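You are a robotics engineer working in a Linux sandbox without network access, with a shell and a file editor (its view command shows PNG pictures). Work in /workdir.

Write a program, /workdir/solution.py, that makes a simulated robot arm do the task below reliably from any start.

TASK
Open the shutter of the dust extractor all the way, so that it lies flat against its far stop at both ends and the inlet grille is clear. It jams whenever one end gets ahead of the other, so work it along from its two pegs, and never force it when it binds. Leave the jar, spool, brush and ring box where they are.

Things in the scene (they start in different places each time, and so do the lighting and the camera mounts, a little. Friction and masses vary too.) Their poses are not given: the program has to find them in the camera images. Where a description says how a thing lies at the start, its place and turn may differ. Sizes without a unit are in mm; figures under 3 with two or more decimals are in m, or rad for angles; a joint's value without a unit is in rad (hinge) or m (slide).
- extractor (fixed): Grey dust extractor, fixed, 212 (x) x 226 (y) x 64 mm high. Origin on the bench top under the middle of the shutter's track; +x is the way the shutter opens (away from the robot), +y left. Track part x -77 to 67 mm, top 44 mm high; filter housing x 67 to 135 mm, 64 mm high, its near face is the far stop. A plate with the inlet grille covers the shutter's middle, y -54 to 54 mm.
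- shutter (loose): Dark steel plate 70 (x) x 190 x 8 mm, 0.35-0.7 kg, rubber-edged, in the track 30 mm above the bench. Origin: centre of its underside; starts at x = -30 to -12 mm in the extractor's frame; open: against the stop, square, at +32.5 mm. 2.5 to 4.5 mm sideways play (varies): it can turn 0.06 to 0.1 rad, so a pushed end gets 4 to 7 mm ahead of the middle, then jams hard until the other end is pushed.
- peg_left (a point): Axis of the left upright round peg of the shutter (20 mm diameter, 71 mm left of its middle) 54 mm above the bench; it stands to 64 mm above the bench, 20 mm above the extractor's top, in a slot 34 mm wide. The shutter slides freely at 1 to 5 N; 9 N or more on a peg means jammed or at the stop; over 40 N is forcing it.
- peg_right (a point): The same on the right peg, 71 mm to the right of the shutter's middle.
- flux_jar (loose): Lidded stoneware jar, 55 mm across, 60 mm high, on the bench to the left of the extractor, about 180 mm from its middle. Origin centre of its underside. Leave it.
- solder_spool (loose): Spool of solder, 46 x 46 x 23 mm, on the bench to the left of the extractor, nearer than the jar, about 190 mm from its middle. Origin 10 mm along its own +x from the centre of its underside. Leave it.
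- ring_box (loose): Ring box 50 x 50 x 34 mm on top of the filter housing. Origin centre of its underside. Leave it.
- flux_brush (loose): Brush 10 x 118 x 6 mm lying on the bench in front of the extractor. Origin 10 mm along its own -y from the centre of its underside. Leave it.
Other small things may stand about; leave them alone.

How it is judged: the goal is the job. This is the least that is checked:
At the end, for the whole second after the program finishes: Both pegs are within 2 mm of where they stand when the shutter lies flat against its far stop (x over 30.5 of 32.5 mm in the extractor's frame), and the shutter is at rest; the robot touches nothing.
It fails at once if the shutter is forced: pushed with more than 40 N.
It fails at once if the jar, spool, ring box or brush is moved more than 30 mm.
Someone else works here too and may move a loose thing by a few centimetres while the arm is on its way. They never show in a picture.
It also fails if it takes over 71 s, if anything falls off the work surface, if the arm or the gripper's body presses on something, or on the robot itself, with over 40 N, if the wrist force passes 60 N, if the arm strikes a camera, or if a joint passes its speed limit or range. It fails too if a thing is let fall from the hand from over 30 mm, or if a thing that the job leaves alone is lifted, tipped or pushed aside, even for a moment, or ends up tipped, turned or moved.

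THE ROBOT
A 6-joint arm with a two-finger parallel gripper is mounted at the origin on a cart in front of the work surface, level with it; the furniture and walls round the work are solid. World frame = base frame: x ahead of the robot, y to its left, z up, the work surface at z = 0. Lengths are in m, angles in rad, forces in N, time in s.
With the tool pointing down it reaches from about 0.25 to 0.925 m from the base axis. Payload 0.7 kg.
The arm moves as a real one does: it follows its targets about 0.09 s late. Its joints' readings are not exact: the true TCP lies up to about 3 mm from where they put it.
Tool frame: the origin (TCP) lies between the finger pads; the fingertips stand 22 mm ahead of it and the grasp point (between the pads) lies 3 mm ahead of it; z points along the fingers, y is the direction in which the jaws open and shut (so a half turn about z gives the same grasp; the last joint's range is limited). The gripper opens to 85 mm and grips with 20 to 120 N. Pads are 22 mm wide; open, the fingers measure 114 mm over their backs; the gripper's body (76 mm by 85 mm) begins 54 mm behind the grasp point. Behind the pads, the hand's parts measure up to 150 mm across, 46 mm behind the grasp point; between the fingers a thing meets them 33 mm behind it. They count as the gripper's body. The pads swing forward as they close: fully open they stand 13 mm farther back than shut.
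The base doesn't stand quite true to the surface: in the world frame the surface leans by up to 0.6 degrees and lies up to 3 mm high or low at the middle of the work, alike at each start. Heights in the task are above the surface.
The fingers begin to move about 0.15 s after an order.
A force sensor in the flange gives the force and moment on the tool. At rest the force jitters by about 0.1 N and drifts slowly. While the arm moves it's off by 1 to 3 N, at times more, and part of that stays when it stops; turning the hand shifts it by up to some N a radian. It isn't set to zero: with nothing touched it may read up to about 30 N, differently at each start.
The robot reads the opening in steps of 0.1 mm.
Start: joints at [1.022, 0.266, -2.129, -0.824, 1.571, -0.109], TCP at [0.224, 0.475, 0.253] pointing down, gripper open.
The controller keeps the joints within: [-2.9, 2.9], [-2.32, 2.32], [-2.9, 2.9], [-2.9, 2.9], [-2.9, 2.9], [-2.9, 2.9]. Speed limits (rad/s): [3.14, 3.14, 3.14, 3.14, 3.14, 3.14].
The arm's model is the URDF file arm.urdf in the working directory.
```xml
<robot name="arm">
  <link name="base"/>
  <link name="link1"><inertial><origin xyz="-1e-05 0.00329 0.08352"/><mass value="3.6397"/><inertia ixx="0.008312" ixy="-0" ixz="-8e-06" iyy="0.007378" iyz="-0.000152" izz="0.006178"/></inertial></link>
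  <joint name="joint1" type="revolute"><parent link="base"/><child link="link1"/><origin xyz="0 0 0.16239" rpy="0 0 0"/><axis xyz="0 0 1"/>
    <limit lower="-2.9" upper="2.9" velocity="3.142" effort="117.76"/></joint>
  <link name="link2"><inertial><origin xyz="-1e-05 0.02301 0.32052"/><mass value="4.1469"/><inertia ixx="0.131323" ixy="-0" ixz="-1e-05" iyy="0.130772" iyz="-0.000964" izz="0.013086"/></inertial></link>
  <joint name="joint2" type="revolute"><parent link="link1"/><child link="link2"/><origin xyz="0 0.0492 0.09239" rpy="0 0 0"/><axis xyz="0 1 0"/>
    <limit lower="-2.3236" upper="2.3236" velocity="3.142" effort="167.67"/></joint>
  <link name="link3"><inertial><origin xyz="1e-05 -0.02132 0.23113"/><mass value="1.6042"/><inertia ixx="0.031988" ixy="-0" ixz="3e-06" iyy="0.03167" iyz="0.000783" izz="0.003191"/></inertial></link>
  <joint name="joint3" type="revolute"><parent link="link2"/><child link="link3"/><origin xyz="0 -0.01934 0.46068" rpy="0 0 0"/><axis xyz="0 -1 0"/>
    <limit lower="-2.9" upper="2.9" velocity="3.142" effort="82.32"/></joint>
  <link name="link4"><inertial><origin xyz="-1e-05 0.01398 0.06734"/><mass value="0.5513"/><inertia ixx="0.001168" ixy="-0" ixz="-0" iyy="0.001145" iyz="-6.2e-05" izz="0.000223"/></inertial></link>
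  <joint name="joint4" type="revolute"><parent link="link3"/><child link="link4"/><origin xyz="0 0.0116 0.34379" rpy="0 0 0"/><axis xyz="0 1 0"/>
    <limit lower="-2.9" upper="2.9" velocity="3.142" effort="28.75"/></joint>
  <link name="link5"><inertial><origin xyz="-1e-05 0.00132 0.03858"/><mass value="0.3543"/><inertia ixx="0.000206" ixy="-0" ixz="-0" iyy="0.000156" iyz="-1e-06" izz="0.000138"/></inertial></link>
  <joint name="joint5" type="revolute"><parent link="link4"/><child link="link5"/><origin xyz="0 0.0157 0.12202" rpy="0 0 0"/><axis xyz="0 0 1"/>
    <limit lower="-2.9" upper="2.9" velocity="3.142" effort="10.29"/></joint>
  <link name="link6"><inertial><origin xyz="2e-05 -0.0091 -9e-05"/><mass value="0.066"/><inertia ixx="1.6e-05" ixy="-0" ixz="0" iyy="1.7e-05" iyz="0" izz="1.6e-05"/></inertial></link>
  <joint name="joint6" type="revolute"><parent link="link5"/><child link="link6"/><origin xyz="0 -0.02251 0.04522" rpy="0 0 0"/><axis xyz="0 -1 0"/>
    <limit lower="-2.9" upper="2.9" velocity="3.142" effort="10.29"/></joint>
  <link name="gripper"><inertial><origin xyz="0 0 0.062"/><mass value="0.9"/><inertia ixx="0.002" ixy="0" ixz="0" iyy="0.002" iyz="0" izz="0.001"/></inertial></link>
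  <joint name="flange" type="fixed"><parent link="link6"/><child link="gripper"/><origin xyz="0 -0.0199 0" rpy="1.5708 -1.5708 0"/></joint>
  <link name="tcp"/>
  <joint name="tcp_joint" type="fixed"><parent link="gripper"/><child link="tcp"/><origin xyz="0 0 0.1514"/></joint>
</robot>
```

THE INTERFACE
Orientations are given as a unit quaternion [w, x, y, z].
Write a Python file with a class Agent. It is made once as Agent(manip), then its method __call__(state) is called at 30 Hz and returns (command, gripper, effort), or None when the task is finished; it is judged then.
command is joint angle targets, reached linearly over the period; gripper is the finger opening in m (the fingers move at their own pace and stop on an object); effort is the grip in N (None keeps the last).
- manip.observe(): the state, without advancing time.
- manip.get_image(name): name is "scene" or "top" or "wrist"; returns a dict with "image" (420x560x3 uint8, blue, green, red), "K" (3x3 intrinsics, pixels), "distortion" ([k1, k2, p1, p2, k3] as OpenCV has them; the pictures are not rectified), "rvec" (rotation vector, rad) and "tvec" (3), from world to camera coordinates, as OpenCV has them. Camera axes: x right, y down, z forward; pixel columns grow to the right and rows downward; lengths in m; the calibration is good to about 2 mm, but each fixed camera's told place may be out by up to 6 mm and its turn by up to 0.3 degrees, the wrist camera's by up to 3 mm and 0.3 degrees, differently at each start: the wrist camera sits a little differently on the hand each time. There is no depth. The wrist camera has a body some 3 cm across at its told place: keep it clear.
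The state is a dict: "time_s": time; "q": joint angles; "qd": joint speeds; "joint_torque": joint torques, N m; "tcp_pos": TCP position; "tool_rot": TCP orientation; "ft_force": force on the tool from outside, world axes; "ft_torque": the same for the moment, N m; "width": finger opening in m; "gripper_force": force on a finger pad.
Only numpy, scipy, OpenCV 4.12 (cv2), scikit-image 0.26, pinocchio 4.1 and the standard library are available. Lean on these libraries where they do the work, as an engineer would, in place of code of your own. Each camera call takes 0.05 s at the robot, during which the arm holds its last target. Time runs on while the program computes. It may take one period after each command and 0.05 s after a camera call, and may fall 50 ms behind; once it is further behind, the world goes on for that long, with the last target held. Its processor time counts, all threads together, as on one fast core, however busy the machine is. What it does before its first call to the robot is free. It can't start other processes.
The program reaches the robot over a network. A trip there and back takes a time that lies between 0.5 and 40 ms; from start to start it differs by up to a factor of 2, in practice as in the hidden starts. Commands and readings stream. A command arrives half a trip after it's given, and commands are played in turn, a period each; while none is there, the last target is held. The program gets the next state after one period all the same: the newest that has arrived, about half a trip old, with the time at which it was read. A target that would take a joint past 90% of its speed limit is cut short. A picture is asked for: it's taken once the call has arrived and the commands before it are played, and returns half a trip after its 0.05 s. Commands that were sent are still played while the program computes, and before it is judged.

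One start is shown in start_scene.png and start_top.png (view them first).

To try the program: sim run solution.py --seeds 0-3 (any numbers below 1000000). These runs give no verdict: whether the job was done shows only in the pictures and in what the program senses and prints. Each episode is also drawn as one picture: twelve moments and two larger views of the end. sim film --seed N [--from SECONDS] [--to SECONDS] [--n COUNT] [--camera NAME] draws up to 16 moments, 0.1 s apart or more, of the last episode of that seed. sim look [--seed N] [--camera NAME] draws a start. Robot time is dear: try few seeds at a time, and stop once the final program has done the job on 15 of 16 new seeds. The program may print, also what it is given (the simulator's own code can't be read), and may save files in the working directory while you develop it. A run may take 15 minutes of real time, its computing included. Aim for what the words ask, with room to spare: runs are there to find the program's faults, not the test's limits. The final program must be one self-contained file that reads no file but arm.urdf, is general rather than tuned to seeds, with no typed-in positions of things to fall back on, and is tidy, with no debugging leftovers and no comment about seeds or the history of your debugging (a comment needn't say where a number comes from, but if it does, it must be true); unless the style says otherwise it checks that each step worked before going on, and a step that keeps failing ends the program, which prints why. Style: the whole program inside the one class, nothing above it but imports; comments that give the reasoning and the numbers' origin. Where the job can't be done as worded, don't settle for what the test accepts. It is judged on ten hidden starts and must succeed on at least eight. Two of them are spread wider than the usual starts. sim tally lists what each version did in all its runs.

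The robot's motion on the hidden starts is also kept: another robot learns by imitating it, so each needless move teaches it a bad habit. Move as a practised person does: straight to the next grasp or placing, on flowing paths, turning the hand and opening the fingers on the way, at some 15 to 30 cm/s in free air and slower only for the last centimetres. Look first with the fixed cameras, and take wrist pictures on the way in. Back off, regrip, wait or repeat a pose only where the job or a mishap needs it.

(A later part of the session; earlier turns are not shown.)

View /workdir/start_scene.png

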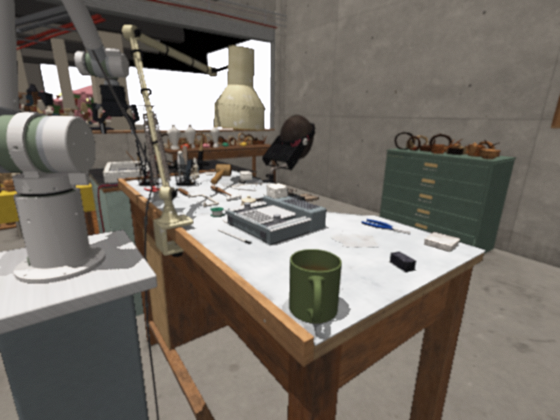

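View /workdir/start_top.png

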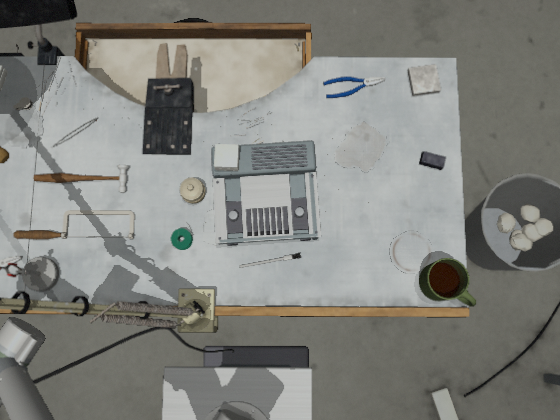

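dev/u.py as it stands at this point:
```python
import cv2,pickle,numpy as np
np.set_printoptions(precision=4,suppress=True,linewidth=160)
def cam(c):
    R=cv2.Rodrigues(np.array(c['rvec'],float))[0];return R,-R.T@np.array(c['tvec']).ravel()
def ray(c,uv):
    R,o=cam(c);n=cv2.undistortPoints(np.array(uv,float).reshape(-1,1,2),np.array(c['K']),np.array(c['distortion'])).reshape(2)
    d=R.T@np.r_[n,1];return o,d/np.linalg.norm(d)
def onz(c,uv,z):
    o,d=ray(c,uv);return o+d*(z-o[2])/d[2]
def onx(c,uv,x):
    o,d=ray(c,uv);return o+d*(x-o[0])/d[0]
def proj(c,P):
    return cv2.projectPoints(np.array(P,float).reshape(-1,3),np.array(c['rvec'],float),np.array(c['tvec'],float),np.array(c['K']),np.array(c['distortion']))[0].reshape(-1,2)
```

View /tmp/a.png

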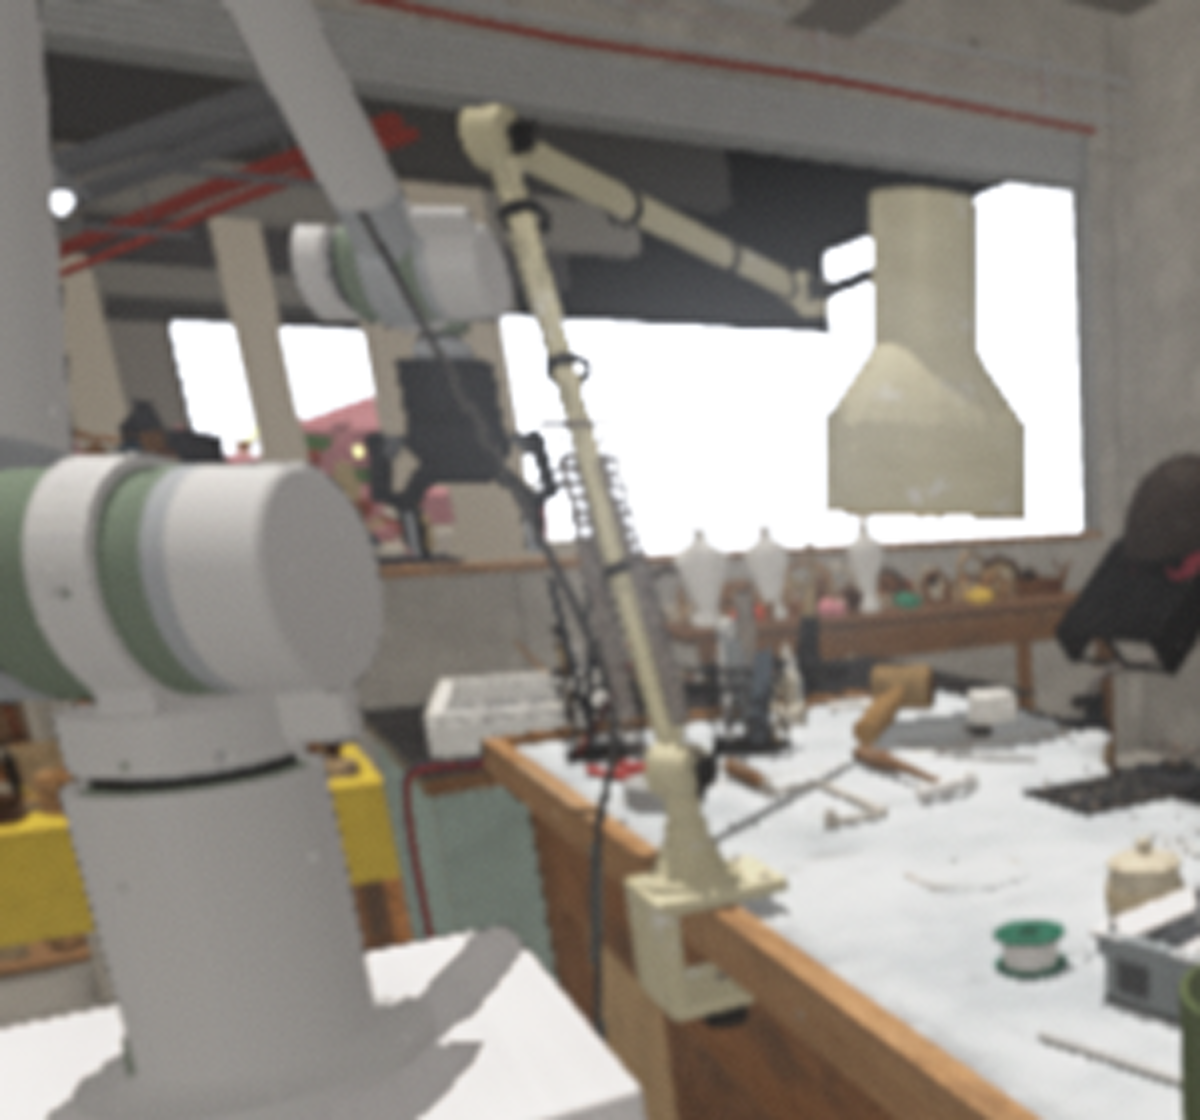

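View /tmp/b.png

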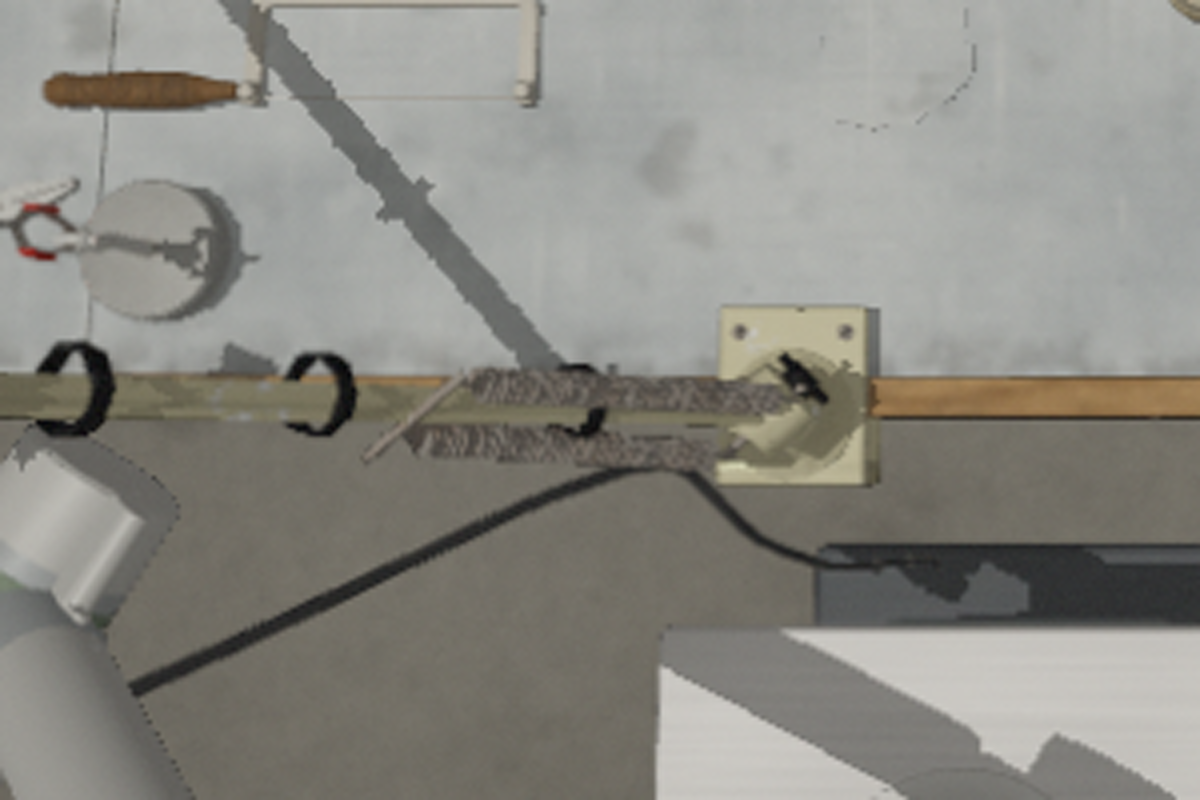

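```bash
cd /workdir/dev; python -c "
from u import *
d=pickle.load(open('p0_3.pkl','rb'))
def tri(a,b):
  o1,d1=ray(d['scene'],(a[0]/4-.4,a[1]/4-.4));o2,d2=ray(d['top'],(b[0]/4-.4,b[1]/4+220-.4))
  t=np.linalg.lstsq(np.c_[d1,-d2],o2-o1,rcond=None)[0];p,q=o1+t[0]*d1,o2+t[1]*d2
  print((p+q)/2,np.linalg.norm(p-q))
tri((680,770),(785,410))
tri((620,568),(585,400))
tri((568,367),(320,395))
tri((522,212),(75,390))
tri((570,424),(415,415))
print(onx(d['scene'],(490/4,130/4),0.28))
for k in range(4):
  d=pickle.load(open(f'p0_{k}.pkl','rb'))
  print(onz(d['top'],[(385,210),(310,220),(287,168),(290,208)][k],.04))
print(onz(d['top'],(445,275),.1))
"
```

```text
[0.2629 0.0816 0.1131] 0.0032340090973193877
[0.263  0.15   0.2479] 0.006828157641327309
[0.2641 0.2202 0.3865] 0.0017295816046912552
[0.2624 0.2692 0.495 ] 0.00301226919393774
[0.2554 0.1954 0.3463] 0.005777335733654491
[0.28   0.4024 0.5771]
[ 0.4789 -0.3216  0.04  ]
[ 0.4613 -0.1589  0.04  ]
[ 0.558  -0.1164  0.04  ]
[ 0.5053 -0.1043  0.04  ]
[ 0.3548 -0.4131  0.1   ]
```

```bash
cd /workdir; sim look --seed 0 --camera x; sim film --seed 0 --n 2; ls pics; cd dev; python -c "
from u import *
d=pickle.load(open('p0_3.pkl','rb'))
for b in [(135,690),(400,575),(660,465),(760,535),(930,565)]:
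  o,dd=ray(d['top'],(b[0]/4-.4,b[1]/4+220-.4))
  print(b)
  for z in (-.3,-.1,.1,.2,.3,.4,.5,.6):
    p=o+dd*(z-o[2])/dd[2]; print('  ',p,proj(d['scene'],p)*4)
"
```

```text
picture: /workdir/pics/part_0_0.png
part_0_0.png
(135, 690)
   [ 0.0954  0.5562 -0.3   ] [[ 410.7626 1125.0626]]
   [ 0.1129  0.4769 -0.1   ] [[405.091  954.6157]]
   [0.1304 0.3977 0.1   ] [[397.484  749.7144]]
   [0.1392 0.358  0.2   ] [[392.6668 630.631 ]]
   [0.1479 0.3184 0.3   ] [[386.9481 497.7027]]
   [0.1567 0.2788 0.4   ] [[380.0882 348.1273]]
   [0.1654 0.2392 0.5   ] [[371.7626 178.2326]]
   [0.1742 0.1995 0.6   ] [[361.523  -16.9043]]
(400, 575)
   [ 0.1679  0.3879 -0.3   ] [[ 528.2763 1167.9715]]
   [ 0.1766  0.329  -0.1   ] [[517.2331 983.2362]]
   [0.1854 0.2701 0.1   ] [[503.2683 762.7639]]
   [0.1898 0.2406 0.2   ] [[494.8096 635.3797]]
   [0.1941 0.2112 0.3   ] [[485.0751 493.7938]]
   [0.1985 0.1817 0.4   ] [[473.7617 335.2027]]
   [0.2029 0.1523 0.5   ] [[460.4656 155.948 ]]
   [0.2073 0.1228 0.6   ] [[444.639  -48.8498]]
(660, 465)
   [ 0.2375  0.2216 -0.3   ] [[ 660.72  1218.417]]
   [ 0.2379  0.1828 -0.1   ] [[ 642.7226 1016.6346]]
   [0.2382 0.144  0.1   ] [[620.6765 777.8822]]
   [0.2384 0.1246 0.2   ] [[607.657  640.8807]]
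   [0.2385 0.1052 0.3   ] [[592.9469 489.3603]]
   [0.2387 0.0858 0.4   ] [[576.178  320.5304]]
   [0.2389 0.0664 0.5   ] [[556.8667 130.7651]]
   [0.239 0.047 0.6  ] [[534.3655 -84.7446]]
(760, 535)
   [ 0.1931  0.1556 -0.3   ] [[ 629.7284 1275.8432]]
   [ 0.1988  0.1248 -0.1   ] [[ 612.1   1056.021]]
   [0.2045 0.0939 0.1   ] [[590.4916 798.2004]]
   [0.2074 0.0785 0.2   ] [[577.725  651.2832]]
   [0.2102 0.0631 0.3   ] [[563.2983 489.6056]]
   [0.2131 0.0477 0.4   ] [[546.8533 310.4008]]
   [0.2159 0.0323 0.5   ] [[527.9223 110.0886]]
   [0.2188 0.0169 0.6   ] [[ 505.8844 -116.0536]]
(930, 565)
   [ 0.174   0.0457 -0.3   ] [[ 647.0406 1359.4688]]
   [ 0.182   0.0282 -0.1   ] [[ 626.859  1112.1824]]
   [0.19   0.0106 0.1   ] [[602.3689 825.9687]]
   [0.1941 0.0018 0.2   ] [[588.0158 664.5466]]
   [ 0.1981 -0.0069  0.3   ] [[571.8922 488.1973]]
   [ 0.2021 -0.0157  0.4   ] [[553.6307 294.2044]]
   [ 0.2061 -0.0245  0.5   ] [[532.7567  79.0727]]
   [ 0.2101 -0.0332  0.6   ] [[ 508.6489 -161.7736]]
refused: cameras: scene, top, wrist
```

```bash
cd /workdir; for s in $(seq 4 19); do sim look --seed $s --camera top; done; ls pics; python -c "
import cv2,glob,numpy as np
fs=sorted(glob.glob('pics/*top*'));print(fs,cv2.imread(fs[0]).shape)
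ims=[cv2.imread(f)[90:330,140:500] for f in fs][:16]
cv2.imwrite('/tmp/a.png',np.vstack([np.hstack(ims[i:i+4]) for i in range(0,16,4)]))"
```

View /tmp/a.png

```text
picture: /workdir/pics/look_2.png
picture: /workdir/pics/look_3.png
picture: /workdir/pics/look_4.png
picture: /workdir/pics/look_5.png
picture: /workdir/pics/look_6.png
picture: /workdir/pics/look_7.png
picture: /workdir/pics/look_8.png
picture: /workdir/pics/look_9.png
picture: /workdir/pics/look_10.png
picture: /workdir/pics/look_11.png
picture: /workdir/pics/look_12.png
picture: /workdir/pics/look_13.png
picture: /workdir/pics/look_14.png
picture: /workdir/pics/look_15.png
picture: /workdir/pics/look_16.png
picture: /workdir/pics/look_17.png
look_10.png
look_11.png
look_12.png
look_13.png
look_14.png
look_15.png
look_16.png
look_17.png
look_2.png
look_3.png
look_4.png
look_5.png
look_6.png
look_7.png
look_8.png
look_9.png
part_0_0.png
Traceback (most recent call last):
  File "<string>", line 3, in <module>
    fs=sorted(glob.glob('pics/*top*'));print(fs,cv2.imread(fs[0]).shape)
                                                           ~~^^^
IndexError: list index out of range
```

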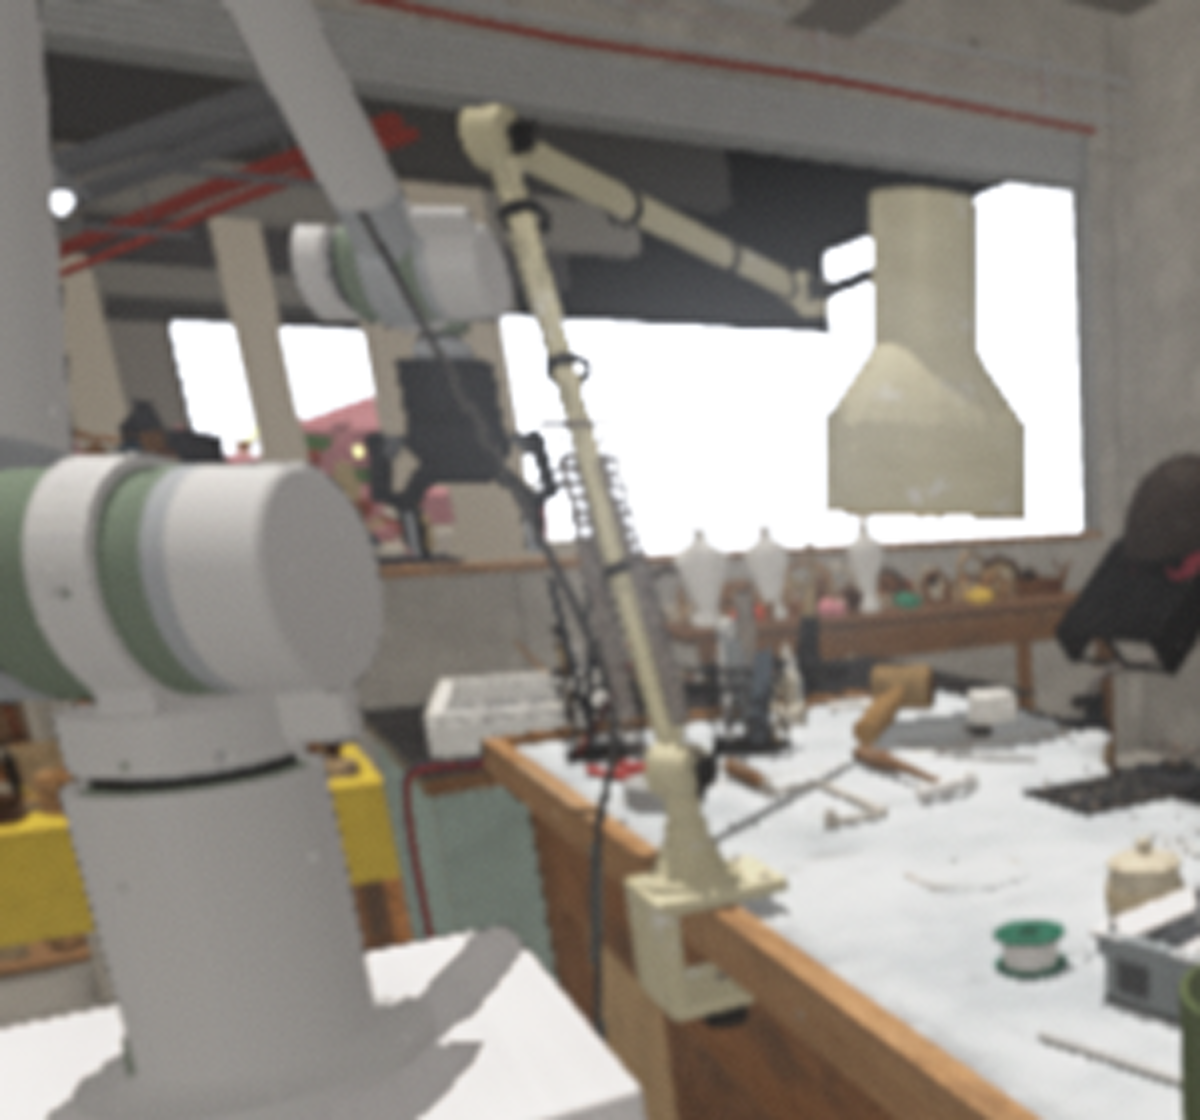

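```bash
cd /workdir; python -c "
import cv2,glob,numpy as np
fs=[f'pics/look_{i}.png' for i in range(2,18)];print(cv2.imread(fs[0]).shape)
ims=[cv2.resize(cv2.imread(f),(560,420))[90:330,140:500] for f in fs][:16]
cv2.imwrite('/tmp/a.png',np.vstack([np.hstack(ims[i:i+4]) for i in range(0,16,4)]))"
```

View /tmp/a.png

```text
(420, 560, 3)
```

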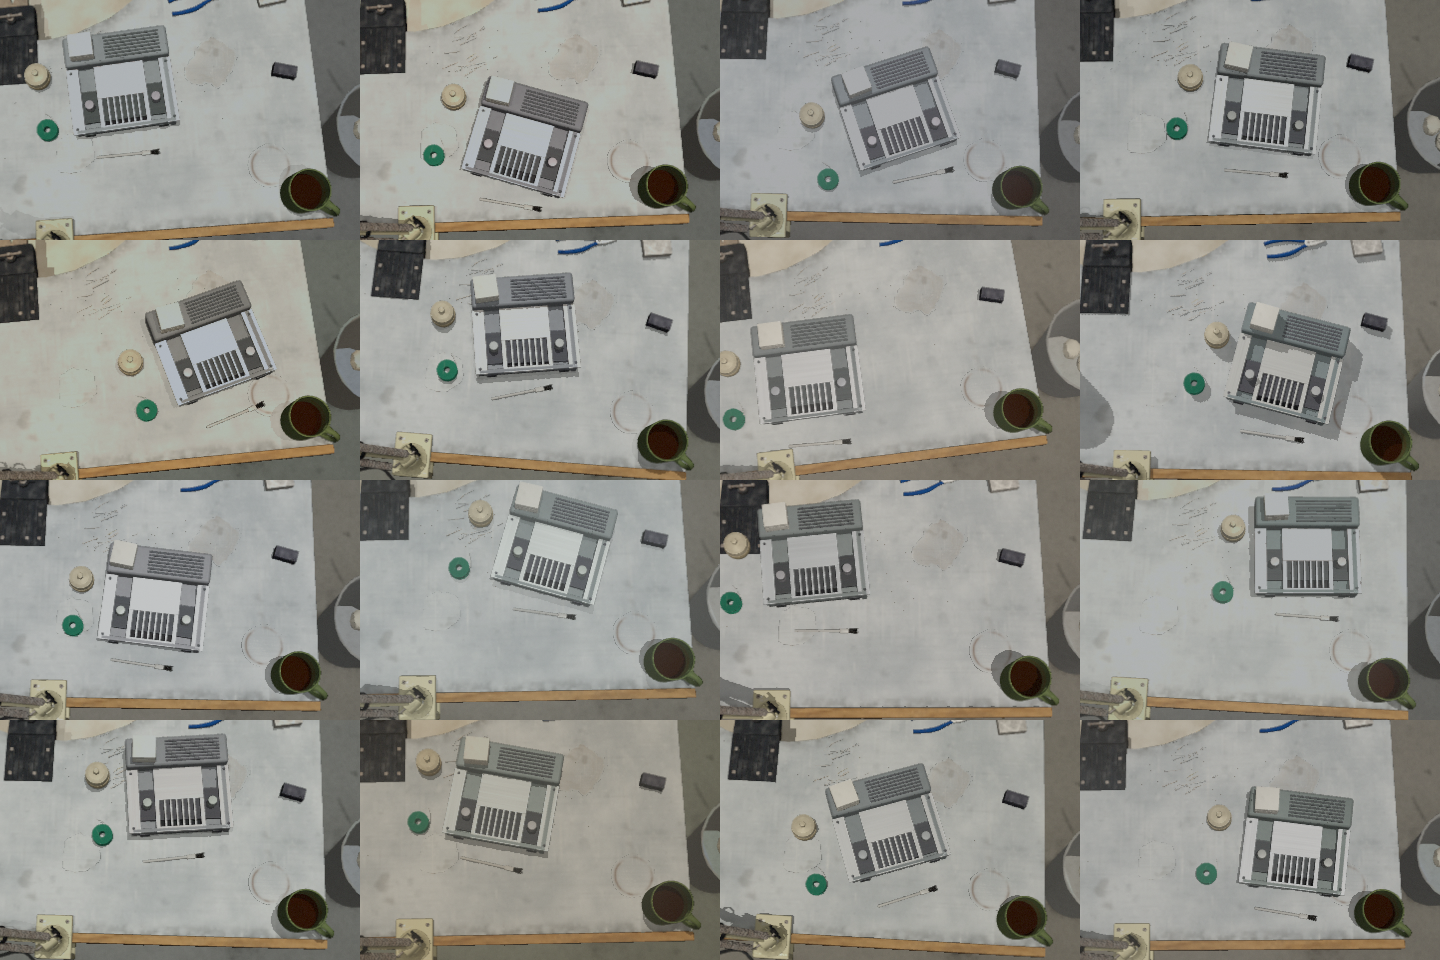

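```bash
cd /workdir/dev; cat > t1.py <<'E'
from u import *
import time
def rect(c,o,yaw,z,xr,yr,s):
    xs=np.arange(xr[0],xr[1]+s/2,s);ys=np.arange(yr[0],yr[1]+s/2,s)
    Y,X=np.meshgrid(ys,xs);cs,sn=np.cos(yaw),np.sin(yaw)
    P=np.stack([o[0]+cs*X-sn*Y,o[1]+sn*X+cs*Y,X*0+z],-1)
    uv=proj(c,P).reshape(*X.shape,2).astype(np.float32)
    return cv2.remap(c['image'],uv,None,cv2.INTER_CUBIC)
if __name__=='__main__':
  out=[]
  for k,(l,r) in enumerate([((353,213),(420,202)),((276,220),(343,227)),((254,189),(319,185)),((249,194),(314,210))]):
    d=pickle.load(open(f'p0_{k}.pkl','rb'))['top']
    a,b=onz(d,l,.064),onz(d,r,.064);print(a,b,np.linalg.norm(a-b))
    yaw=np.arctan2(*(a-b)[[1,0]])-np.pi/2
    out.append(rect(d,(a+b)/2+.02*np.array([np.cos(yaw),np.sin(yaw),0]),yaw,.044,(-.1,.15),(-.15,.15),.0005)[::-1,::-1])
  cv2.imwrite('/tmp/a.png',np.vstack([np.hstack(out[:2]),np.hstack(out[2:])]))
E
python t1.py
cat > path.py <<'E'
import pinocchio as pin,numpy as np
from scipy.interpolate import BSpline
np.set_printoptions(precision=3,suppress=True,linewidth=160)
m=pin.buildModelFromUrdf('../arm.urdf');D=m.createData();f=m.getFrameId('tcp')
def ik(p,yaw,q):
    R=pin.rpy.rpyToMatrix(np.pi,0,yaw)
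    for _ in range(30):
        J=pin.computeFrameJacobian(m,D,q,f,pin.LOCAL_WORLD_ALIGNED);T=pin.updateFramePlacement(m,D,f)
        e=np.r_[p-T.translation,pin.log3(R@T.rotation.T)];q=q+np.linalg.solve(J,e)
        if abs(e).max()<1e-6:break
    pin.framesForwardKinematics(m,D,q);return q
def seg(a,b):return np.linspace(a,b,25)
lamp=[(seg((.263,.06,.05),(.26,.198,.35)),.035),(seg((.26,.198,.35),(.263,.31,.58)),.022),(seg((.263,.31,.58),(.5,.55,.42)),.022)]
def clear():
    o=[x.translation.copy() for x in D.oMi];T=D.oMf[f]
    t=lambda *v:T.act(np.array(v,float))
    caps={'upper':(o[2],o[3],.06),'fore':(o[3],o[4],.05),'w':(o[4],o[5],.055),'w2':(o[5],o[6],.055),'body':(t(0,0,-.17),t(0,0,-.07),.055),'kn':(t(0,-.05,-.045),t(0,.05,-.045),.025),'fing':(t(0,0,-.05),t(0,0,.015),.02),'cam':(t(.072,-.024,-.121),t(.03,0,-.13),.025)}
    return min((np.linalg.norm(seg(a,b)[:,None]-L[None],axis=2).min()-r-lr,n) for n,(a,b,r) in caps.items() for L,lr in lamp)
q0=np.array([1.022,.266,-2.129,-.824,1.571,-.109])
if __name__=='__main__':
  for goal,gy in (((.42,.05,.17),.3),((.55,-.15,.17),0),((.42,-.32,.17),-.4)):
    C=np.array([(.224,.475,.253),(.13,.27,.36),(.15,.14,.40),(.24,0,.36),(goal[0]-.04,goal[1],goal[2]+.08),goal])
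    n=len(C);S=BSpline(np.r_[[0]*3,np.linspace(0,1,n-2),[1]*3],C,3);q=q0
    u=np.linspace(0,1,21);P=S(u);print('len',np.linalg.norm(np.diff(P,axis=0),axis=1).sum())
    for s,p in zip(u,P):
        k=min(1,s/.8);q=ik(p,1.131+(gy-1.131)*k*k*(3-2*k),q);print(p,round(np.hypot(*p[:2]),3),q,clear(),D.oMi[3].translation)
E
python path.py
```

View /tmp/a.png

```text
[ 0.4691 -0.2499  0.064 ] [ 0.4908 -0.393   0.064 ] 0.14477666067470069
[ 0.4591 -0.0858  0.064 ] [ 0.4402 -0.2276  0.064 ] 0.14302558773136737
[ 0.5084 -0.0463  0.064 ] [ 0.5143 -0.1826  0.064 ] 0.13641266891026602
[ 0.5311 -0.0179  0.064 ] [ 0.4959 -0.1545  0.064 ] 0.1410463315058471
len 0.7699889291185947
[0.224 0.475 0.253] 0.525 [ 1.021  0.267 -2.129 -0.824  1.571 -0.11 ] (np.float64(0.05537265780612038), 'w') [0.038 0.119 0.699]
[0.188 0.392 0.296] 0.435 [ 0.991  0.01  -2.278 -0.718  1.571 -0.131] (np.float64(0.047337641217018216), 'w') [-0.022  0.02   0.715]
[0.165 0.325 0.328] 0.364 [ 0.943 -0.215 -2.348 -0.562  1.571 -0.152] (np.float64(0.03185655015257145), 'w2') [-0.082 -0.062  0.705]
[0.152 0.271 0.351] 0.311 [ 0.876 -0.396 -2.37  -0.403  1.571 -0.178] (np.float64(0.02269824071701279), 'kn') [-0.137 -0.118  0.68 ]
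[0.147 0.229 0.367] 0.272 [ 0.789 -0.529 -2.37  -0.27   1.571 -0.212] (np.float64(0.028564119243513042), 'kn') [-0.185 -0.144  0.652]
[0.148 0.195 0.377] 0.245 [ 0.684 -0.62  -2.364 -0.173  1.571 -0.254] (np.float64(0.04340963663976254), 'cam') [-0.226 -0.146  0.63 ]
[0.154 0.166 0.382] 0.227 [ 0.568 -0.679 -2.36  -0.11   1.571 -0.3  ] (np.float64(0.038519940896116656), 'cam') [-0.26  -0.13   0.613]
[0.163 0.141 0.384] 0.215 [ 0.444 -0.716 -2.359 -0.072  1.571 -0.349] (np.float64(0.040265562154956566), 'cam') [-0.286 -0.103  0.602]
[0.173 0.117 0.383] 0.209 [ 0.317 -0.736 -2.362 -0.055  1.571 -0.399] (np.float64(0.04862360289841635), 'cam') [-0.303 -0.068  0.596]
[0.185 0.095 0.381] 0.208 [ 0.196 -0.739 -2.371 -0.061  1.571 -0.442] (np.float64(0.06108947344103204), 'cam') [-0.31  -0.031  0.595]
[0.199 0.076 0.375] 0.213 [ 0.091 -0.723 -2.384 -0.091  1.571 -0.471] (np.float64(0.07517493864867478), 'cam') [-0.306  0.002  0.6  ]
[0.214 0.059 0.368] 0.222 [ 0.01  -0.688 -2.403 -0.144  1.571 -0.483] (np.float64(0.07295836062830738), 'kn') [-0.293  0.027  0.611]
[0.232 0.046 0.357] 0.237 [-0.046 -0.634 -2.424 -0.22   1.571 -0.476] (np.float64(0.0678355742410302), 'kn') [-0.271  0.042  0.626]
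[0.253 0.038 0.344] 0.255 [-0.077 -0.561 -2.448 -0.316  1.571 -0.454] (np.float64(0.06250032593542865), 'kn') [-0.242  0.049  0.645]
[0.276 0.034 0.328] 0.278 [-0.086 -0.468 -2.47  -0.432  1.571 -0.422] (np.float64(0.056207559681399955), 'kn') [-0.205  0.048  0.666]
[0.3   0.033 0.31 ] 0.302 [-0.079 -0.358 -2.49  -0.561  1.571 -0.389] (np.float64(0.05098648691366078), 'kn') [-0.159  0.043  0.686]
[0.326 0.036 0.288] 0.328 [-0.065 -0.235 -2.504 -0.699  1.571 -0.365] (np.float64(0.0492955376899446), 'kn') [-0.105  0.037  0.703]
[0.352 0.04  0.263] 0.355 [-0.048 -0.101 -2.513 -0.84   1.571 -0.348] (np.float64(0.05261658033535624), 'kn') [-0.045  0.032  0.713]
[0.377 0.045 0.235] 0.38 [-0.033  0.038 -2.515 -0.982  1.571 -0.333] (np.float64(0.06140909257201388), 'kn') [0.018 0.029 0.715]
[0.4   0.049 0.204] 0.403 [-0.022  0.181 -2.513 -1.123  1.571 -0.322] (np.float64(0.07356191693232378), 'w') [0.083 0.028 0.708]
[0.42 0.05 0.17] 0.423 [-0.017  0.325 -2.507 -1.262  1.571 -0.317] (np.float64(0.060347912963307215), 'w') [0.148 0.027 0.691]
len 0.9313453228425794
[0.224 0.475 0.253] 0.525 [ 1.021  0.267 -2.129 -0.824  1.571 -0.11 ] (np.float64(0.05537265780612038), 'w') [0.038 0.119 0.699]
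[0.188 0.392 0.296] 0.435 [ 0.991  0.01  -2.278 -0.718  1.571 -0.128] (np.float64(0.04733764104334633), 'w') [-0.022  0.02   0.715]
[0.165 0.325 0.328] 0.364 [ 0.943 -0.215 -2.348 -0.562  1.571 -0.139] (np.float64(0.031856550090188895), 'w2') [-0.082 -0.062  0.705]
[0.152 0.271 0.351] 0.311 [ 0.876 -0.396 -2.37  -0.403  1.571 -0.15 ] (np.float64(0.023015429892879885), 'kn') [-0.137 -0.118  0.68 ]
[0.147 0.229 0.367] 0.272 [ 0.789 -0.529 -2.37  -0.27   1.571 -0.165] (np.float64(0.030320855181601297), 'kn') [-0.185 -0.144  0.652]
[0.148 0.195 0.377] 0.245 [ 0.684 -0.62  -2.364 -0.173  1.571 -0.184] (np.float64(0.03848545197777134), 'cam') [-0.226 -0.146  0.63 ]
[0.154 0.166 0.382] 0.227 [ 0.568 -0.679 -2.36  -0.11   1.571 -0.205] (np.float64(0.03354610945969541), 'cam') [-0.26  -0.13   0.613]
[0.163 0.141 0.384] 0.215 [ 0.444 -0.716 -2.359 -0.072  1.571 -0.227] (np.float64(0.037307148239369994), 'cam') [-0.286 -0.103  0.602]
[0.174 0.117 0.383] 0.209 [ 0.315 -0.736 -2.362 -0.055  1.571 -0.251] (np.float64(0.04954529483684108), 'cam') [-0.303 -0.067  0.596]
[0.186 0.093 0.381] 0.208 [ 0.184 -0.738 -2.371 -0.062  1.571 -0.276] (np.float64(0.06774936734442238), 'cam') [-0.31  -0.027  0.596]
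[0.203 0.069 0.375] 0.214 [ 0.06  -0.717 -2.384 -0.095  1.571 -0.298] (np.float64(0.07120240798542843), 'kn') [-0.304  0.012  0.602]
[0.223 0.046 0.368] 0.228 [-0.052 -0.67  -2.4   -0.159  1.571 -0.315] (np.float64(0.07128455322664085), 'kn') [-0.284  0.045  0.616]
[0.249 0.021 0.357] 0.25 [-0.147 -0.591 -2.416 -0.253  1.571 -0.324] (np.float64(0.07961196457283634), 'kn') [-0.25   0.067  0.637]
[ 0.281 -0.005  0.344] 0.281 [-0.224 -0.48  -2.424 -0.374  1.571 -0.328] (np.float64(0.09646249146458918), 'kn') [-0.201  0.076  0.663]
[ 0.319 -0.033  0.328] 0.32 [-0.282 -0.337 -2.416 -0.509  1.571 -0.33 ] (np.float64(0.12271135881427378), 'kn') [-0.138  0.071  0.69 ]
[ 0.362 -0.061  0.31 ] 0.367 [-0.323 -0.176 -2.386 -0.639  1.571 -0.336] (np.float64(0.15658314978854979), 'kn') [-0.067  0.054  0.708]
[ 0.407 -0.088  0.288] 0.417 [-0.351 -0.014 -2.333 -0.747  1.571 -0.351] (np.float64(0.16841625148711167), 'upper') [0.004 0.03  0.715]
[ 0.452 -0.113  0.263] 0.466 [-0.367  0.138 -2.265 -0.832  1.571 -0.367] (np.float64(0.16781542757124743), 'upper') [0.07  0.005 0.711]
[ 0.492 -0.132  0.235] 0.51 [-0.375  0.275 -2.194 -0.898  1.571 -0.375] (np.float64(0.16726196940028995), 'upper') [ 0.127 -0.018  0.698]
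[ 0.526 -0.145  0.204] 0.546 [-0.374  0.397 -2.133 -0.959  1.571 -0.374] (np.float64(0.16316753002081294), 'upper') [ 0.177 -0.037  0.68 ]
[ 0.55 -0.15  0.17] 0.57 [-0.367  0.504 -2.095 -1.028  1.571 -0.367] (np.float64(0.15723648831959383), 'upper') [ 0.218 -0.052  0.658]
len 0.9650726842136753
[0.224 0.475 0.253] 0.525 [ 1.021  0.267 -2.129 -0.824  1.571 -0.11 ] (np.float64(0.05537265780612038), 'w') [0.038 0.119 0.699]
[0.188 0.392 0.296] 0.435 [ 0.991  0.01  -2.278 -0.718  1.571 -0.123] (np.float64(0.04733764080941088), 'w') [-0.022  0.02   0.715]
[0.165 0.325 0.328] 0.364 [ 0.943 -0.215 -2.348 -0.562  1.571 -0.122] (np.float64(0.03185654998861591), 'w2') [-0.082 -0.062  0.705]
[0.152 0.271 0.351] 0.311 [ 0.876 -0.396 -2.37  -0.403  1.571 -0.114] (np.float64(0.02353484216363977), 'kn') [-0.137 -0.118  0.68 ]
[0.147 0.229 0.367] 0.272 [ 0.789 -0.529 -2.37  -0.27   1.571 -0.103] (np.float64(0.03281068760570567), 'kn') [-0.185 -0.144  0.652]
[0.148 0.195 0.377] 0.245 [ 0.684 -0.62  -2.364 -0.173  1.571 -0.092] (np.float64(0.03224267245704639), 'cam') [-0.226 -0.146  0.63 ]
[0.154 0.166 0.382] 0.227 [ 0.568 -0.679 -2.36  -0.11   1.571 -0.079] (np.float64(0.028334467545493), 'cam') [-0.26  -0.13   0.613]
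[0.163 0.141 0.384] 0.215 [ 0.444 -0.716 -2.359 -0.072  1.571 -0.064] (np.float64(0.03647403751363344), 'cam') [-0.286 -0.103  0.602]
[0.173 0.116 0.383] 0.209 [ 0.313 -0.738 -2.363 -0.054  1.571 -0.052] (np.float64(0.05521603517990838), 'cam') [-0.304 -0.067  0.596]
[0.185 0.091 0.381] 0.206 [ 0.177 -0.745 -2.371 -0.056  1.571 -0.046] (np.float64(0.06834152279212183), 'kn') [-0.313 -0.025  0.593]
[0.199 0.064 0.375] 0.209 [ 0.035 -0.736 -2.386 -0.079  1.571 -0.05 ] (np.float64(0.06769125436704948), 'kn') [-0.31   0.019  0.596]
[0.214 0.034 0.368] 0.217 [-0.11  -0.706 -2.405 -0.128  1.571 -0.065] (np.float64(0.07725227872612458), 'kn') [-0.294  0.062  0.605]
[ 0.232 -0.001  0.357] 0.232 [-0.253 -0.649 -2.427 -0.207  1.571 -0.092] (np.float64(0.0989547796838636), 'kn') [-0.262  0.099  0.622]
[ 0.253 -0.042  0.344] 0.256 [-0.388 -0.559 -2.447 -0.318  1.571 -0.13 ] (np.float64(0.13019418180025957), 'kn') [-0.215  0.12   0.645]
[ 0.276 -0.089  0.328] 0.29 [-0.512 -0.43  -2.457 -0.456  1.571 -0.177] (np.float64(0.16293388175894072), 'upper') [-0.153  0.12   0.674]
[ 0.3   -0.141  0.31 ] 0.332 [-0.613 -0.27  -2.445 -0.604  1.571 -0.23 ] (np.float64(0.16003430131273724), 'upper') [-0.083  0.095  0.699]
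[ 0.326 -0.194  0.288] 0.38 [-0.687 -0.1   -2.41  -0.739  1.571 -0.287] (np.float64(0.15820962935007662), 'upper') [-0.017  0.052  0.713]
[ 0.352 -0.243  0.263] 0.428 [-0.737  0.063 -2.355 -0.847  1.571 -0.337] (np.float64(0.157150422507758), 'upper') [0.041 0.003 0.715]
[ 0.377 -0.283  0.235] 0.471 [-0.765  0.21  -2.294 -0.933  1.571 -0.365] (np.float64(0.15661489543851756), 'upper') [ 0.09  -0.045  0.705]
[ 0.4   -0.31   0.204] 0.506 [-0.772  0.338 -2.243 -1.01   1.571 -0.372] (np.float64(0.15647411170124684), 'upper') [ 0.13  -0.085  0.689]
[ 0.42 -0.32  0.17] 0.528 [-0.76   0.45  -2.216 -1.096  1.571 -0.36 ] (np.float64(0.15670929044672147), 'upper') [ 0.166 -0.116  0.67 ]
```

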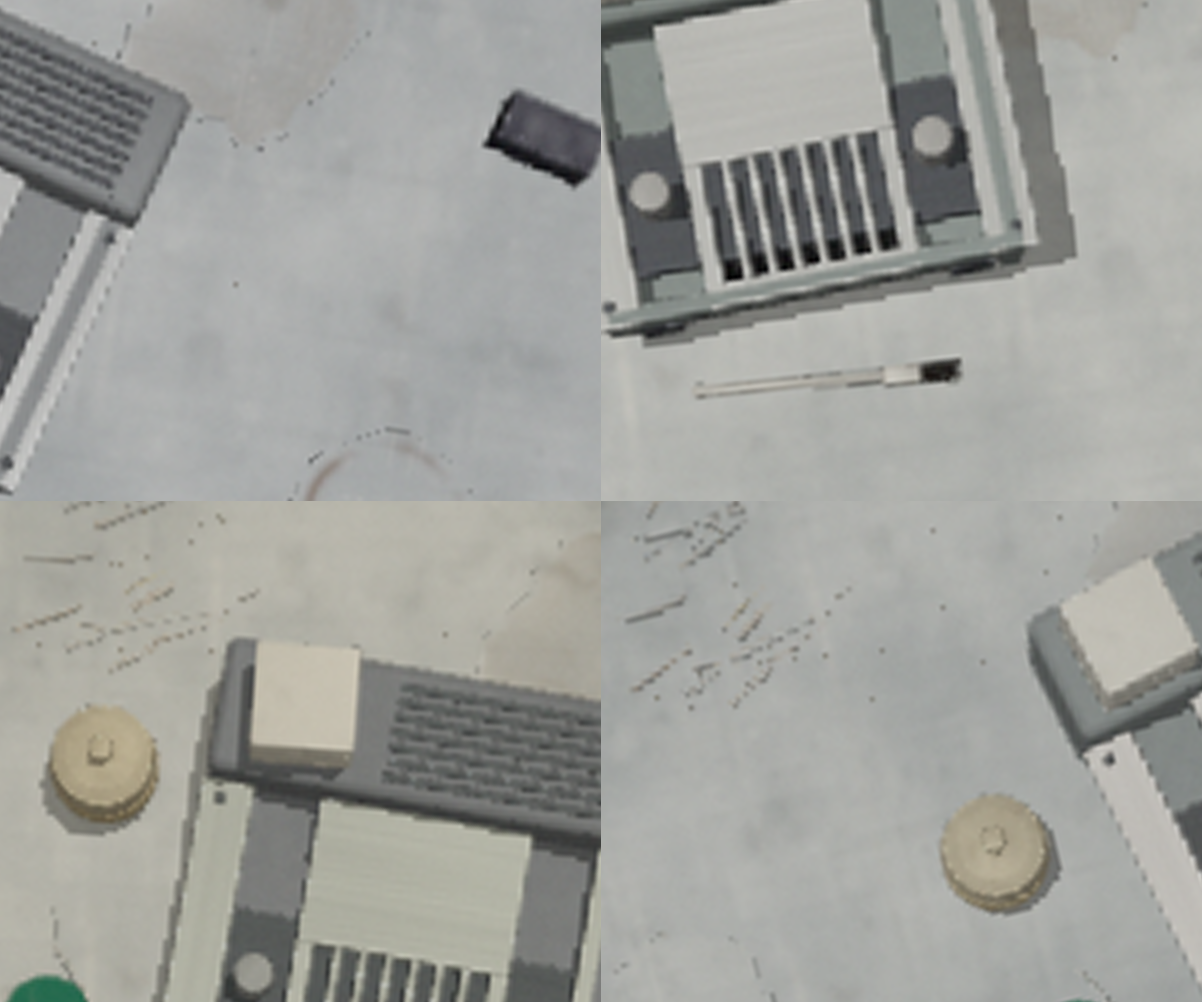

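```bash
cd /workdir/dev; cat > core.py <<'E'
import cv2
import numpy as np
import pinocchio as pin
from scipy.interpolate import BSpline

class Core:
    DT=1/30
    def __init__(self, manip):
        self.manip=manip
        self.model=pin.buildModelFromUrdf('arm.urdf');self.data=self.model.createData();self.tcp=self.model.getFrameId('tcp')
        self.script=None
    def __call__(self,state):
        self.state=state
        if self.script is None:
            self.q=np.array(state['q']);self.script=self.run()
        q=next(self.script,None)
        return None if q is None else (q,0.0,20.)
    def ik(self,p,yaw):
        R=pin.rpy.rpyToMatrix(np.pi,0,yaw);q=self.q
        for _ in range(10):
            J=pin.computeFrameJacobian(self.model,self.data,q,self.tcp,pin.LOCAL_WORLD_ALIGNED);T=pin.updateFramePlacement(self.model,self.data,self.tcp)
            e=np.r_[p-T.translation,pin.log3(R@T.rotation.T)]
            if abs(e).max()<1e-6:break
            q=q+np.linalg.solve(J,e)
        self.q=q;self.p=np.array(p);self.yaw=yaw;return q
    def glide(self,C,yaw,v,a=.6):
        C=np.array([self.p,*C]);n=len(C);k=min(3,n-1)
        P=BSpline(np.r_[[0]*k,np.linspace(0,1,n-k+1),[1]*k],C,k)(np.linspace(0,1,200))
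        S=np.r_[0,np.cumsum(np.linalg.norm(np.diff(P,axis=0),axis=1))];s=0;u=0;y0=self.yaw
        while s<S[-1]:
            u=min(v,u+a*self.DT,np.sqrt(2*a*(S[-1]-s))*.8+.003);s=min(S[-1],s+u*self.DT);f=s/S[-1]
            yield self.ik(np.array([np.interp(s,S,P[:,i]) for i in range(3)]),y0+(yaw-y0)*f*f*(3-2*f))
    @staticmethod
    def project(c,P):
        return cv2.projectPoints(np.ascontiguousarray(P,float).reshape(-1,3),np.array(c['rvec'],float),np.array(c['tvec'],float),np.array(c['K']),np.array(c['distortion']))[0].reshape(-1,2)
    def coarse(self,c):
        s=.003;x0,y0=.25,-.6
        X,Y=np.meshgrid(x0+s*np.arange(0,225,5),y0+s*np.arange(0,300,5),indexing='ij')
        uv=self.project(c,np.stack([X+2*s,Y+2*s,X*0+.044],-1)).reshape(*X.shape,2).astype(np.float32)
        uv=cv2.resize(uv,None,fx=5,fy=5)
        g=cv2.remap(cv2.cvtColor(c['image'],cv2.COLOR_BGR2GRAY),uv,None,cv2.INTER_LINEAR).astype(np.float32)
        n=50;A,B=np.meshgrid(np.arange(-n,n+1)*3.,np.arange(-n,n+1)*3.,indexing='ij');best=(-1,)
        res=[]
        for yaw in np.radians(np.arange(-45,46,3)):
            x=np.cos(yaw)*A+np.sin(yaw)*B+29;y=abs(-np.sin(yaw)*A+np.cos(yaw)*B)
            t=np.ones_like(x)
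            t[(x>67)&(x<135)&(y<113)]=.4
            t[(x>-72)&(x<67)&(y>54)&(y<88)]=.35
            t[(x>-66)&(x<-4)&(y<48)&(abs((y+7)%14-7)<5)]=.1
            r=cv2.matchTemplate(g,t.astype(np.float32),cv2.TM_CCOEFF_NORMED);_,m,_,(j,i)=cv2.minMaxLoc(r)
            res.append((m,x0+s*(i+n)-.029*np.cos(yaw),y0+s*(j+n)-.029*np.sin(yaw),yaw))
        return max(res)
E
cat > t2.py <<'E'
from t1 import *
from core import Core
C=Core.__new__(Core);out=[]
for k in range(4):
    d=pickle.load(open(f'p0_{k}.pkl','rb'))['top'];t=time.time();m,x,y,yaw=C.coarse(d);print(m,x,y,yaw,time.time()-t)
    out.append(rect(d,(x,y),yaw,.044,(-.1,.15),(-.15,.15),.0005)[::-1,::-1])
cv2.imwrite('/tmp/a.png',np.vstack([np.hstack(out[:2]),np.hstack(out[2:])]))
for i in range(2,18):
    d['image']=cv2.imread(f'../pics/look_{i}.png');print(np.array(C.coarse(d)))
E
python t2.py
```

View /tmp/a.png

```text
0.729541003704071 0.48898815103761706 -0.10349424769202689 -0.2617993877991494 0.048453569412231445
0.6261435151100159 0.5570397434921175 -0.11251774273104535 0.05235987755982989 0.038790225982666016
0.7052316069602966 0.4581588650343201 -0.16796867456523804 -0.10471975511965978 0.03759145736694336
0.6298815608024597 0.49163371957871965 -0.312029439033715 0.20943951023931956 0.03771519660949707
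[ 0.6978  0.5604 -0.0435  0.1571]
[ 0.7367  0.438  -0.1275 -0.2618]
[ 0.681   0.4984 -0.168   0.3142]
[ 0.7097  0.5182 -0.18   -0.1047]
[ 0.7096  0.5109 -0.2414  0.3665]
[ 0.646   0.5482 -0.138   0.1047]
[0.6396 0.4524 0.0255 0.1571]
[ 0.6386  0.465  -0.2175 -0.2618]
[ 0.6569  0.4792 -0.111  -0.1047]
[ 0.6915  0.597  -0.1935 -0.2618]
[0.5103 0.5782 0.018  0.1047]
[ 0.6782  0.593  -0.27    0.    ]
[ 0.6408  0.593  -0.1665  0.0524]
[ 0.6754  0.5724 -0.0855 -0.1571]
[ 0.6841  0.51   -0.1485  0.2618]
[ 0.6319  0.4702 -0.24   -0.1047]
```

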